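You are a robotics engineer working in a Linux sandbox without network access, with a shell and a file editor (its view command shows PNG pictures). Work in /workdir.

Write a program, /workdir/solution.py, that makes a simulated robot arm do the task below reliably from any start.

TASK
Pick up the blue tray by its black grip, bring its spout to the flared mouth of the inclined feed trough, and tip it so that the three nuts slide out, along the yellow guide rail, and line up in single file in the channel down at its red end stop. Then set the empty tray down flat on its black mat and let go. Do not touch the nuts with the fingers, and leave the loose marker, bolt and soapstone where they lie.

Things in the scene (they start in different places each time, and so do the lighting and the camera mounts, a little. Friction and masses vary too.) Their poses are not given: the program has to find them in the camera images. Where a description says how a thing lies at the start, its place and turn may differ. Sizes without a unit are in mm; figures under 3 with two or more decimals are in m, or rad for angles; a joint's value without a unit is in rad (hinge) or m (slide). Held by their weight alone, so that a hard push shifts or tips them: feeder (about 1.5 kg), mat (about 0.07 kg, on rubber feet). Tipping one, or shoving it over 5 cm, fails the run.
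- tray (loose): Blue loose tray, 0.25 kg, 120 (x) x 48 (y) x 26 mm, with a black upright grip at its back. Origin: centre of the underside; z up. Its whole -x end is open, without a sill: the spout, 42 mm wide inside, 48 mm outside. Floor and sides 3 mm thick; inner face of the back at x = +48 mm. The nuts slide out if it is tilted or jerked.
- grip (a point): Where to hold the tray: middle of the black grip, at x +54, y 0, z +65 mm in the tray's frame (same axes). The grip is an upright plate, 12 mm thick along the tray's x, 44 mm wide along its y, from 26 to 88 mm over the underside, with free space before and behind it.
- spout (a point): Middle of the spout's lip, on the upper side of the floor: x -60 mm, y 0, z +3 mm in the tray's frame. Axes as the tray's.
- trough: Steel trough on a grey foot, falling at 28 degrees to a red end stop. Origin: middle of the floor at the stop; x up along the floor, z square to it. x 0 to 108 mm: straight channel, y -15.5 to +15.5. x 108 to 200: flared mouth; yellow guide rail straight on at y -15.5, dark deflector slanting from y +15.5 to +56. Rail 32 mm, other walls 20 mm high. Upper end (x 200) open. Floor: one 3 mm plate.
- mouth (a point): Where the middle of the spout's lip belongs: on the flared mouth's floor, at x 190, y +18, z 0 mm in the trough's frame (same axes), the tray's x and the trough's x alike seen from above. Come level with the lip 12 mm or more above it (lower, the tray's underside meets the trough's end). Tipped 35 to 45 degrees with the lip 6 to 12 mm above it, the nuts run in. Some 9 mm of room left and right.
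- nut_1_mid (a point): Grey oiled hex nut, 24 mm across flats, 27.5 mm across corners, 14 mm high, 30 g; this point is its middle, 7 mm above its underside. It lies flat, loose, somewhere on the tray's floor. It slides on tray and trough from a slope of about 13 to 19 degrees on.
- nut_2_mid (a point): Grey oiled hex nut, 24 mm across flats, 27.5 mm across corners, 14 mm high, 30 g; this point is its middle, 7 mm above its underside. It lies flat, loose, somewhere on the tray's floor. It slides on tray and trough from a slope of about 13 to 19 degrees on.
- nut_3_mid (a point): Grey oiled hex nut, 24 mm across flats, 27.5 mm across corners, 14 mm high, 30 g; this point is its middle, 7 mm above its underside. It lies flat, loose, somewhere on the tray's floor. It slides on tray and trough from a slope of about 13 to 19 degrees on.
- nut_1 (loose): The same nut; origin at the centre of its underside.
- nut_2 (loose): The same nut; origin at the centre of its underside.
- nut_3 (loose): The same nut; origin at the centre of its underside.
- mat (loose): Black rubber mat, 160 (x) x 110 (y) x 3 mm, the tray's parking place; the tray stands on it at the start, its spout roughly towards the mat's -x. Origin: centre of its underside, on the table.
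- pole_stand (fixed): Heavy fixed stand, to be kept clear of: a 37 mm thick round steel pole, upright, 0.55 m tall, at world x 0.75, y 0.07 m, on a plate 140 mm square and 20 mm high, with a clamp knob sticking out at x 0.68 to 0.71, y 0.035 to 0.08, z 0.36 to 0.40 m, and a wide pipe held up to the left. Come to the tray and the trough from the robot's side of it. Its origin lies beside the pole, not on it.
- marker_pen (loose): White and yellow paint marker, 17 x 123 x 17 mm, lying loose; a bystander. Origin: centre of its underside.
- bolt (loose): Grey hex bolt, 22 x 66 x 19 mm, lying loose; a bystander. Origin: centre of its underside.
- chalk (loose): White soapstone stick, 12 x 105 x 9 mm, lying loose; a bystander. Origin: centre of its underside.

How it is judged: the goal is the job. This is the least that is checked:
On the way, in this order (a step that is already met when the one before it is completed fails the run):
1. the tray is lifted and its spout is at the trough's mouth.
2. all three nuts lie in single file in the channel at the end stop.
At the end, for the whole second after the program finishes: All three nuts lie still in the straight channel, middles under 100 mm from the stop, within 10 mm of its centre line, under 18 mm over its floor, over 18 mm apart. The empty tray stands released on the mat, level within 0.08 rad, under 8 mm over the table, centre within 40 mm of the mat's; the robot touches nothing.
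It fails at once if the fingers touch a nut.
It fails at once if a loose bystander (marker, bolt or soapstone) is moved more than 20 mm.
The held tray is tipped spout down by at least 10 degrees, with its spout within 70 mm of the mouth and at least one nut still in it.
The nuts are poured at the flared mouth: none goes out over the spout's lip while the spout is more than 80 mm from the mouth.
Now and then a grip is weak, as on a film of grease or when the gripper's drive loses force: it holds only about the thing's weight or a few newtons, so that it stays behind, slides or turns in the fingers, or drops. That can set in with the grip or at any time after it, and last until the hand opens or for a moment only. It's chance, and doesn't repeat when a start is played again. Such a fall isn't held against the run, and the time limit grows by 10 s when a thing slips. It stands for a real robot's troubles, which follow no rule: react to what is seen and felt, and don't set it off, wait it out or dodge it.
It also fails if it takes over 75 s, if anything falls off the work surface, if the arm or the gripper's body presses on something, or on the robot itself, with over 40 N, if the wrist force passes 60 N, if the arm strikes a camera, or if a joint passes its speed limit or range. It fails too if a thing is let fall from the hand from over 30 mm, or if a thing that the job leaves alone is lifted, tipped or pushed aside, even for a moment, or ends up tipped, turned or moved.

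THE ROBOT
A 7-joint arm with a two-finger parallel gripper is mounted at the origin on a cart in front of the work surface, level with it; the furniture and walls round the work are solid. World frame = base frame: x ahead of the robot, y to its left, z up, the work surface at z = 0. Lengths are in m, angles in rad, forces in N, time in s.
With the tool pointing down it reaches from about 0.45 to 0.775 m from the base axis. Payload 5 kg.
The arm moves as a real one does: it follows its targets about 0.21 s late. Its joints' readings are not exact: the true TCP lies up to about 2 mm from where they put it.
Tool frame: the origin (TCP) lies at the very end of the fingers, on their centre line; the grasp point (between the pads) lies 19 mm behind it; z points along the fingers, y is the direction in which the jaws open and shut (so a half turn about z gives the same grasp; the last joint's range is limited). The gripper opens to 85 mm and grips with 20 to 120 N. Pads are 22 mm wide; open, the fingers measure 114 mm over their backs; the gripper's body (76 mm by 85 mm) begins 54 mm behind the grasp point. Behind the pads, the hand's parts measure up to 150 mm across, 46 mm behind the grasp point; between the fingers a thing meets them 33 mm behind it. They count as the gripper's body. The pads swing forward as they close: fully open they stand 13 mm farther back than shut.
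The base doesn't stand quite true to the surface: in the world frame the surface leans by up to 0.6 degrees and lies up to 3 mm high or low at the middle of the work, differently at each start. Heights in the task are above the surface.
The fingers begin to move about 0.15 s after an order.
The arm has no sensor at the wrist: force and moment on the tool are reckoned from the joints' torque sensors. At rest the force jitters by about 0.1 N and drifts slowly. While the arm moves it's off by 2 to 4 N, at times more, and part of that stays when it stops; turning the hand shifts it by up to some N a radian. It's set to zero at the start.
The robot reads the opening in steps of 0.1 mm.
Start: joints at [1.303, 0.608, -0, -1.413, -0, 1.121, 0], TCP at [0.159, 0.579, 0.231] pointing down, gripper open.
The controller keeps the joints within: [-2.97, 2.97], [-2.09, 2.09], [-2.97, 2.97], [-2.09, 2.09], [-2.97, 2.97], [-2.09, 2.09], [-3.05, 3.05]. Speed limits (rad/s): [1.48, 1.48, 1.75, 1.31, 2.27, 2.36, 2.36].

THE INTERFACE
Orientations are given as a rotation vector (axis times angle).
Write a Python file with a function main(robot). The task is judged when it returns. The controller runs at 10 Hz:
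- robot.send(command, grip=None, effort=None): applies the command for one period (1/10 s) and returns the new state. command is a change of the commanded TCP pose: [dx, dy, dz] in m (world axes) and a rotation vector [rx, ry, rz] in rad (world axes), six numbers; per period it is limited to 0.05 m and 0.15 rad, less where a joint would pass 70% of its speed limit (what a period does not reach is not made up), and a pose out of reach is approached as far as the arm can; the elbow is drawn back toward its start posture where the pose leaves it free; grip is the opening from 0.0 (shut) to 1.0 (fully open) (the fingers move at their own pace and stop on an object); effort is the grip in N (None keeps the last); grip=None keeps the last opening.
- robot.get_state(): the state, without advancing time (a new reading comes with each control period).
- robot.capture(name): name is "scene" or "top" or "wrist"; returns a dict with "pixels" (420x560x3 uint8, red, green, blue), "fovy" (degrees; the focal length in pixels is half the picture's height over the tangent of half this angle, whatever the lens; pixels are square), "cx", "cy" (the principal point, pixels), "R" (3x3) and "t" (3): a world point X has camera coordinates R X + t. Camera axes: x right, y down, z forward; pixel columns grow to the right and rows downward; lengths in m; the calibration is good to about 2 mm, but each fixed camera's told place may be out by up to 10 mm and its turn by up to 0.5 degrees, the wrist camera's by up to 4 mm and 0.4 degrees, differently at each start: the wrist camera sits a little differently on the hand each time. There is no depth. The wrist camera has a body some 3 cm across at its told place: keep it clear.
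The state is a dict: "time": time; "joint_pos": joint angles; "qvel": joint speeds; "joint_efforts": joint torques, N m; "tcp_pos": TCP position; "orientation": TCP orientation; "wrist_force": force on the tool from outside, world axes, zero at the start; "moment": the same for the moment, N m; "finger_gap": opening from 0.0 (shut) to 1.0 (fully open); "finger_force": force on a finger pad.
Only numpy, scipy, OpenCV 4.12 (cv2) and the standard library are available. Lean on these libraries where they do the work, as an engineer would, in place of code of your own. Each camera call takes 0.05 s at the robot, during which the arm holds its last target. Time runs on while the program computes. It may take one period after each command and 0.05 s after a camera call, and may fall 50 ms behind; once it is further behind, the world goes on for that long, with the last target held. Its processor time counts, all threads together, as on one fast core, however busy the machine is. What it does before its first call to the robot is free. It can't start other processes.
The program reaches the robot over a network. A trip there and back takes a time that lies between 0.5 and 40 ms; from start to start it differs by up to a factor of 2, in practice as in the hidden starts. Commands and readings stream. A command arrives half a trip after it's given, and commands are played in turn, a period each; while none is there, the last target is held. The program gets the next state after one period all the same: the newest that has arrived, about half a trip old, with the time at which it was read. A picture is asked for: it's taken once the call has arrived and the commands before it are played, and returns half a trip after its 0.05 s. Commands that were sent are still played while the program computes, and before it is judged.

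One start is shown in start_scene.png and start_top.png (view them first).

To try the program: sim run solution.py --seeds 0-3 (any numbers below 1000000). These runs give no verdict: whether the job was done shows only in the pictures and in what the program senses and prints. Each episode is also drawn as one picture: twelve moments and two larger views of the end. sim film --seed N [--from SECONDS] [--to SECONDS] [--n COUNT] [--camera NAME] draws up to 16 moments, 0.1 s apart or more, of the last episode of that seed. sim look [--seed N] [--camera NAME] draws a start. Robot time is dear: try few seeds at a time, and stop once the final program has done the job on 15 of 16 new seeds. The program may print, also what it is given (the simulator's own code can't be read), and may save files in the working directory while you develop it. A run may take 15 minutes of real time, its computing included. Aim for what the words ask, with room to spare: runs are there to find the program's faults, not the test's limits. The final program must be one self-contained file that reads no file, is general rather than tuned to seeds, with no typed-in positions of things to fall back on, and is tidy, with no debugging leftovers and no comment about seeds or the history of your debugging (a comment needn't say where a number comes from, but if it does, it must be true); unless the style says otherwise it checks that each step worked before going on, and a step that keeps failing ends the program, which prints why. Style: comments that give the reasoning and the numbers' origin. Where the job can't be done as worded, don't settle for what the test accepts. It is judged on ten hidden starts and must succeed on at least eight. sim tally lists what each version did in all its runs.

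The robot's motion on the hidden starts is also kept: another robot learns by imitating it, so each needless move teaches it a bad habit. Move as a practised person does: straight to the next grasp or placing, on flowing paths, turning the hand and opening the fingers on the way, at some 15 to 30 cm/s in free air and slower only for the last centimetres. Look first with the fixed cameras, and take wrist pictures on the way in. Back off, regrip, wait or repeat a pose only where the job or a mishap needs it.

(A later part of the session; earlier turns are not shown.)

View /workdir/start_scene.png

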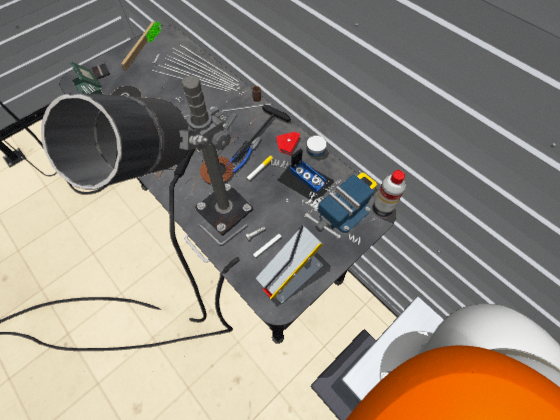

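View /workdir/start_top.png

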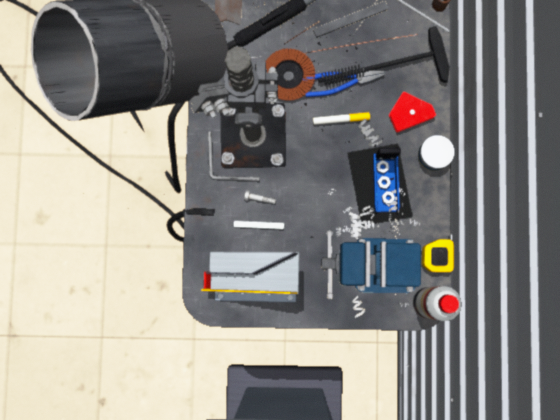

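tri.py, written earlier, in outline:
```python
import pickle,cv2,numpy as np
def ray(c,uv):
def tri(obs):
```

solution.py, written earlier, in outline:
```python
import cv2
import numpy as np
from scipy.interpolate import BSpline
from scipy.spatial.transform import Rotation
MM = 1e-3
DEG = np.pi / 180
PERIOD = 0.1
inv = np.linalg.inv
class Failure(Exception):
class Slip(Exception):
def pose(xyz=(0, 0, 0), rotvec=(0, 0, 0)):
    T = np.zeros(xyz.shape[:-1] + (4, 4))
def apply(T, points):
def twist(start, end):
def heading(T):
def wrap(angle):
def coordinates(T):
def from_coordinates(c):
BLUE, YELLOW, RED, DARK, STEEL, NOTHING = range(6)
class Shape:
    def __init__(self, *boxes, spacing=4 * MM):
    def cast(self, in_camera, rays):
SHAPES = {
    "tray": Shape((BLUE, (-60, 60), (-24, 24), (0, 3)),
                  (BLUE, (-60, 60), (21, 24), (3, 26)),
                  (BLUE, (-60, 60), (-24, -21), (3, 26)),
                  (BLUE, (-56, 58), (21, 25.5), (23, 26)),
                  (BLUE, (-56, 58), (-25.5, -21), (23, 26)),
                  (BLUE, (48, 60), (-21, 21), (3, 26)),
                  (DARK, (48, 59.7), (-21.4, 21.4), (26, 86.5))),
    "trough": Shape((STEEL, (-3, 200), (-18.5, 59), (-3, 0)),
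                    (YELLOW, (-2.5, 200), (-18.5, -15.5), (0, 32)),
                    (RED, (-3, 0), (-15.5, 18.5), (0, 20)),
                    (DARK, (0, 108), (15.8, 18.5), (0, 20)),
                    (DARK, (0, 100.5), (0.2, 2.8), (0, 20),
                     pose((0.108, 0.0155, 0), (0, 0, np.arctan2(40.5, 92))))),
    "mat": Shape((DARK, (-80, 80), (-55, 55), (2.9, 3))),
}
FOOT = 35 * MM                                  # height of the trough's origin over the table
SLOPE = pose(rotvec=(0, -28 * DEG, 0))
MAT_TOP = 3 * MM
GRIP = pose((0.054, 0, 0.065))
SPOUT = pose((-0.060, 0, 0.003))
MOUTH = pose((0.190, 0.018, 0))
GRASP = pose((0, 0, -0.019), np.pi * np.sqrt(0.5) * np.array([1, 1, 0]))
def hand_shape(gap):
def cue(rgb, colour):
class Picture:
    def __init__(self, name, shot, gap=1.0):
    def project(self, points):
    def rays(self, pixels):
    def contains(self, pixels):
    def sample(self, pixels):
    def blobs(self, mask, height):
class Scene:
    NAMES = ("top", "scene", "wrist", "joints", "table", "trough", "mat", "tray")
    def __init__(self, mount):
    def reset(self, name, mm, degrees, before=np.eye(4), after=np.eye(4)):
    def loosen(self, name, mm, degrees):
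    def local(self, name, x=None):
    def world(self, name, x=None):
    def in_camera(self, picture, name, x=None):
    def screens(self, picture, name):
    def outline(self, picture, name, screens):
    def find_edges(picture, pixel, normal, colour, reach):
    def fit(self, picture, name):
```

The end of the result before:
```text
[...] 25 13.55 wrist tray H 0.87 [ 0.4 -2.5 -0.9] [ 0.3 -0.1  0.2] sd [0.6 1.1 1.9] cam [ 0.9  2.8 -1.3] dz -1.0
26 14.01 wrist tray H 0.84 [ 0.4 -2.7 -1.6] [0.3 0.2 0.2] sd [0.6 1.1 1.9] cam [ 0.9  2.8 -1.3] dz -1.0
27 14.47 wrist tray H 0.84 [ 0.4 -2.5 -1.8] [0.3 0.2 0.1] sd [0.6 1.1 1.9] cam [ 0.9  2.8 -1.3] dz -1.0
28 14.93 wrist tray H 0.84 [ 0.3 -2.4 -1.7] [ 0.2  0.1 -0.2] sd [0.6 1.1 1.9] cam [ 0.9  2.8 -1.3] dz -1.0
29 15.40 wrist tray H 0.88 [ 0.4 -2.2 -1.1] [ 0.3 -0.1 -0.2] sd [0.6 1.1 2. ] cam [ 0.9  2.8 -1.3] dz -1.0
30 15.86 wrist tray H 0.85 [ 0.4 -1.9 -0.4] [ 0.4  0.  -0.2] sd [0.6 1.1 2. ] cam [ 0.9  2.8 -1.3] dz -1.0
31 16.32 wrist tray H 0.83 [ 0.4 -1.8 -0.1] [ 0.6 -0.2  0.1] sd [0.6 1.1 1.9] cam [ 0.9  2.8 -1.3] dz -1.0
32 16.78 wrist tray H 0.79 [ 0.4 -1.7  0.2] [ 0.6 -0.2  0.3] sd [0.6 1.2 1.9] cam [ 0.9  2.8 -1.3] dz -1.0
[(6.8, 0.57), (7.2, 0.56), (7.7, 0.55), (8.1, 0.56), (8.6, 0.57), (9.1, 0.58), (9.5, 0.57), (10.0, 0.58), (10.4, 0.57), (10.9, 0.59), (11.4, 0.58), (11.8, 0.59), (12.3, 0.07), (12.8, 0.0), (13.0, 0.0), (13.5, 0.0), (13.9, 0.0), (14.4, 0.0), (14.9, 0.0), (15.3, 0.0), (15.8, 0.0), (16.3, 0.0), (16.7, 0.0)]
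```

```bash
cd /workdir; cat > t2.py <<'E'
import solution,pickle,sys
from solution import *
np.set_printoptions(precision=1,suppress=True,linewidth=220)
def mk(mode):
    def fe(picture, pixel, normal, colour, reach):
        offsets = np.arange(-round(reach) - 1.5, round(reach) + 2, 0.5)
        rgb = picture.sample(pixel[:, None] + offsets[:, None] * normal[:, None])
        profile = np.zeros(rgb.shape[:2])
        for c in np.unique(colour):
            profile[colour == c] = cue(rgb[colour == c], c)
        if reach<6 and mode:
            tot=rgb.sum(-1,dtype=float)+30
            w=(tot/tot[:,-6:].mean(1,keepdims=True))**mode
            profile=np.where((colour<DARK)[:,None],profile*w,profile)
        rise, at = profile[:, 4:] - profile[:, :-4], offsets[2:-2]
        best = (rise * np.exp(-0.5 * (at / reach) ** 2))[:, 1:-1].argmax(1) + 1
        left, peak, right = (rise[np.arange(len(rise)), best + k] for k in (-1, 0, 1))
        vertex = 0.5 * (right - left) / np.maximum(2 * peak - left - right, 1e-6)
        return at[best] + 0.5 * np.clip(vertex, -1, 1), (peak > 0.2)&(colour<DARK)
    return staticmethod(fe)
for mode,pitch in ((0,1),(.5,1),(1,1),(1.3,1),(0,.05),(1,.05)):
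  Scene.find_edges=mk(mode);out=[]
  for k in range(10):
    L=pickle.load(open(f'data/r{k}.pkl','rb'))
    H=[f for f in L['fits'] if f['held'] and f['name']=='tray']
    c=L['pics'][2];mount=inv(pose(c['s1']['tcp_pos'],c['s1']['orientation']))@Picture('wrist',c).told
    C=[]
    for f in H:
        S=Scene(mount);S.reset('wrist',.001,.001);S.x[12:18]=H[0]['x'][12:18];S.held=True
        S.reset('tray',(.1,3,3),(1,pitch,.3),H[0]['local']@GRIP,inv(GRIP))
        c=L['pics'][f['pic']];q=S.fit(Picture('wrist',c,.127),'tray')
        T=GRASP@S.local('tray');C.append(np.r_[(T@GRIP)[2,3],(T@GRIP@inv(GRIP)@SPOUT)[2,3]+.062,q/1e3]*1e3)
    C=np.array(C);out.append(np.r_[np.ptp(C[:,:2],axis=0),C[0,0],C[:,2].mean()*10])
    if k==1: print(C[:,1])
  print(mode,pitch);print(np.array(out).T)
E
OMP_NUM_THREADS=1 python3 t2.py
python3 - <<'E'
import pickle,cv2,numpy as np
pics,_=pickle.load(open('data/s0.pkl','rb'))
cv2.imwrite('z.png',np.vstack([np.hstack([cv2.resize(pics[i]['pixels'][...,::-1],None,fx=1.7,fy=1.7,interpolation=cv2.INTER_CUBIC) for i in r]) for r in ((7,16),(11,21))]))
E
```

View /workdir/z.png

```text
[ 0.7  0.1 -5.  -4.5 -4.2 -4.3 -4.7 -5.1 -5.3 -5.2 -5.7 -6.  -5.4 -5.2 -5.4 -5.4 -4.8 -3.7 -4.2 -4.2 -5. ]
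0 1
[[ 1.8  5.8  2.1  3.9  3.   2.1  2.   2.9  3.8  2.9]
 [ 2.8  6.7  1.6  4.5  4.   2.   2.7  3.5  4.   3.6]
 [ 0.7  0.7  0.3  1.4  0.8 -0.9  0.8  0.5  0.9  0.6]
 [ 8.   8.4  8.4  8.3  8.7  8.5  8.2  8.   8.   8.7]]
[ 0.5 -0.1 -5.  -4.5 -4.3 -4.3 -4.7 -5.  -5.2 -5.  -5.6 -5.8 -5.3 -5.2 -5.3 -5.3 -4.9 -3.8 -4.3 -4.3 -5. ]
0.5 1
[[ 1.6  5.4  1.8  3.2  2.7  1.7  1.7  2.6  2.8  2.6]
 [ 2.5  6.3  1.4  4.2  3.7  1.6  2.4  3.3  3.5  3.4]
 [ 0.3  0.4  0.1  1.1  0.4 -1.4  0.8  0.2  0.6  0.5]
 [ 8.3  8.7  8.5  8.5  8.6  8.5  8.4  8.1  7.8  8.6]]
[ 0.3 -0.3 -5.  -4.5 -4.4 -4.4 -4.7 -5.  -5.2 -4.9 -5.4 -5.5 -5.2 -5.  -5.  -5.  -5.  -4.1 -4.4 -4.5 -4.9]
1 1
[[ 1.4  4.9  1.4  2.7  2.8  1.6  1.2  2.4  2.3  2.4]
 [ 2.2  5.8  1.2  3.8  3.7  1.6  2.2  3.1  3.1  3.1]
 [ 0.1  0.3 -0.1  0.8  0.3 -1.8  0.7 -0.1  0.4  0.1]
 [ 8.5  8.6  8.5  8.3  8.3  8.2  8.2  8.   7.9  8.7]]
[ 0.1 -0.4 -5.2 -4.6 -4.6 -4.5 -4.7 -5.1 -5.1 -4.9 -5.3 -5.4 -5.  -4.8 -4.8 -4.8 -4.8 -4.3 -4.5 -4.6 -5.1]
1.3 1
[[ 1.1  4.5  0.9  2.6  2.6  1.3  0.9  2.3  2.1  2.3]
 [ 2.   5.6  1.1  3.5  3.6  1.4  2.   3.   2.9  2.9]
 [-0.   0.1 -0.3  0.6  0.1 -2.1  0.6 -0.2  0.3 -0. ]
 [ 8.7  8.3  8.3  8.4  8.2  8.1  8.   8.   8.   8.7]]
[ 0.5 -0.5 -6.4 -5.6 -5.6 -5.9 -5.9 -6.3 -6.4 -6.4 -6.3 -5.6 -6.1 -6.1 -6.1 -6.  -5.3 -5.1 -5.2 -5.4 -6.1]
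0 0.05
[[ 3.2  6.9  2.   3.6  3.2  2.   3.8  3.8  3.8  2.6]
 [ 3.2  6.9  2.1  3.6  3.2  2.   3.8  3.8  3.8  2.6]
 [ 0.8  0.3  0.3  0.7  0.5 -0.3  0.2  0.3  0.6  0.2]
 [ 7.6  7.9  8.3  8.   8.   8.5  7.4  8.   8.1  8.5]]
[ 0.1 -0.8 -6.2 -5.8 -5.7 -6.  -6.  -6.2 -6.2 -6.2 -6.1 -5.5 -5.9 -5.9 -5.9 -5.7 -5.4 -5.2 -5.3 -5.6 -6. ]
1 0.05
[[ 2.6  6.3  1.6  3.9  2.6  1.7  3.5  3.3  3.4  2.3]
 [ 2.6  6.3  1.6  3.9  2.7  1.7  3.5  3.3  3.4  2.3]
 [ 0.5 -0.1  0.   0.3  0.1 -0.5  0.1  0.1  0.3  0.1]
 [ 8.6  8.1  8.3  8.2  8.4  8.   7.2  8.   8.2  8.6]]
```

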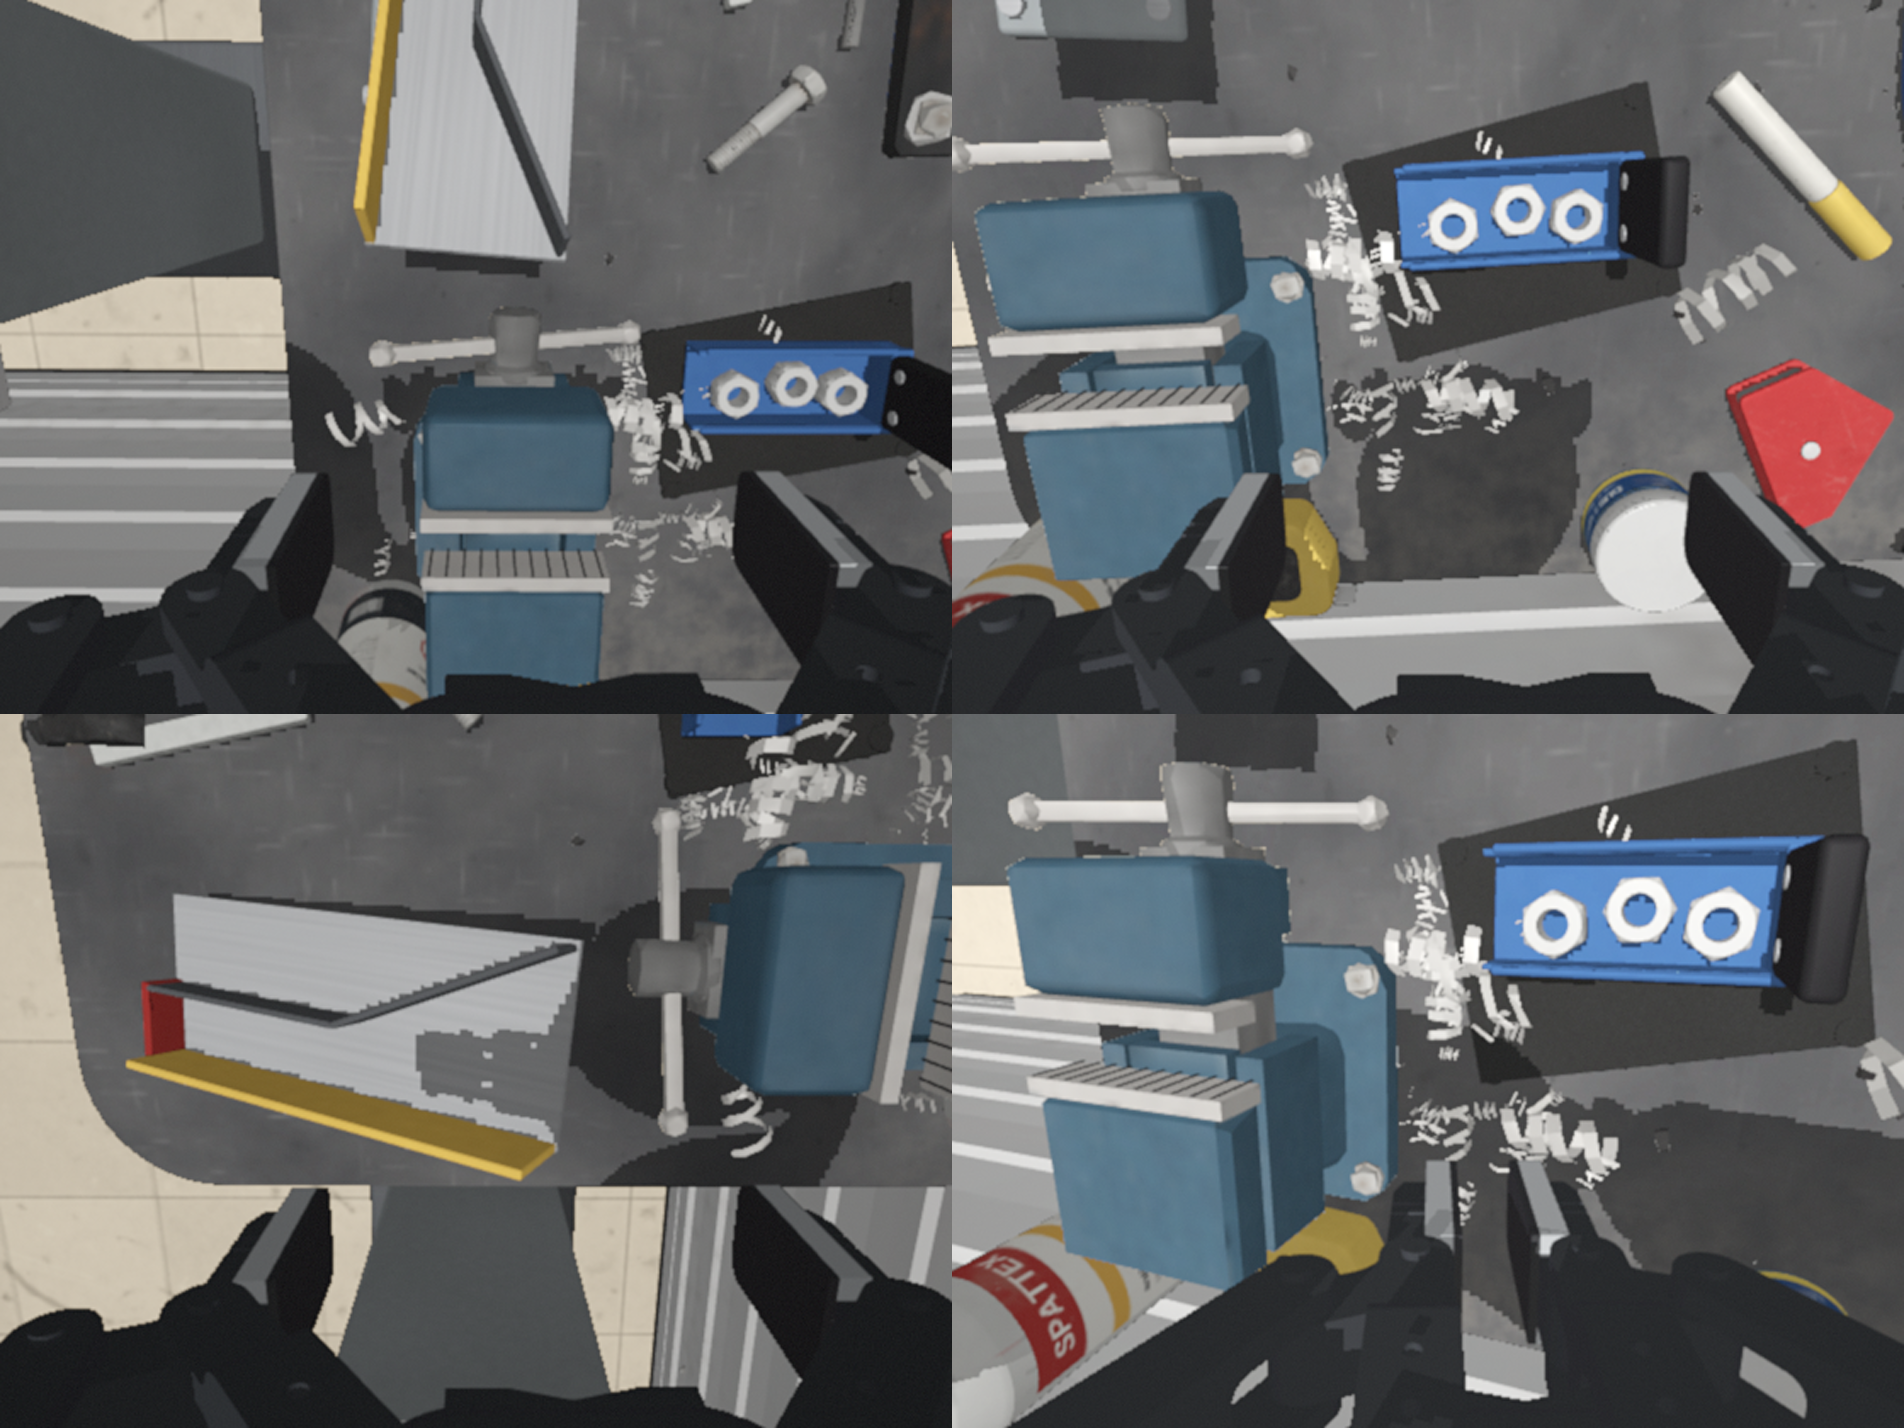

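```bash
cd /workdir; python3 - <<'E'
from tri import *
pics,_=pickle.load(open('data/s0.pkl','rb'))
def z(*o): return tri([(pics[i],((x-dx)/1.7,(y-dy)/1.7)) for (i,dx,dy),(x,y) in o])
A,B,C,D=(7,0,0),(16,952,0),(11,0,714),(21,952,714)
print('jaw',z((A,(611,590)),(B,(1233,420)),(D,(1222,1118))),z((A,(422,590)),(B,(1008,432)),(D,(1030,1090))))
print('handle',z((A,(628,334)),(B,(1298,142)),(C,(668,822)),(D,(1372,811))))
print('body',z((A,(608,425)),(B,(1213,203)),(D,(1203,865))))
E
cat > t3.py <<'E'
import pickle,sys
from solution import *
ims=[]
for k,idx in ((3,(0,8,14)),(8,(0,8,14))):
    L=pickle.load(open(f'data/r{k}.pkl','rb'))
    H=[f for f in L['fits'] if f['held'] and f['name']=='tray']
    c=L['pics'][2];mount=inv(pose(c['s1']['tcp_pos'],c['s1']['orientation']))@Picture('wrist',c).told
    col=[]
    for j in idx:
        f=H[j];S=Scene(mount);S.x[12:18]=H[0]['x'][12:18];S.held=True;S.reset('tray',1,1,H[0]['local'])
        p=Picture('wrist',L['pics'][f['pic']],.127);pts,px,n,c=S.outline(p,'tray',S.screens(p,'tray'));sh,fo=S.find_edges(p,px,n,c,3)
        a=cv2.resize(p.rgb[180:340,30:330,::-1],None,fx=3.2,fy=3.2,interpolation=cv2.INTER_CUBIC)
        for u,nn,s,ff in zip(px,n,sh,fo):
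            u=(u-(30,180)+.5)*3.2-.5;v=u+nn*s*20
            cv2.line(a,tuple(u.astype(int)),tuple(v.astype(int)),(0,255,0) if ff else (0,0,255),1);cv2.circle(a,tuple(u.astype(int)),1,(0,255,255),-1)
        col.append(a)
    ims.append(np.vstack(col))
cv2.imwrite('z.png',np.hstack(ims))
E
python3 t3.py
```

View /workdir/z.png

```text
jaw (array([ 0.5193, -0.1993,  0.1231]), np.float64(0.001001234690132123)) (array([ 0.4318, -0.1991,  0.1231]), np.float64(0.0014876544744745726))
handle (array([ 0.5379, -0.0954,  0.0392]), np.float64(0.0014530101259347932))
body (array([ 0.5175, -0.1186,  0.1167]), np.float64(0.001854830739428361))
```

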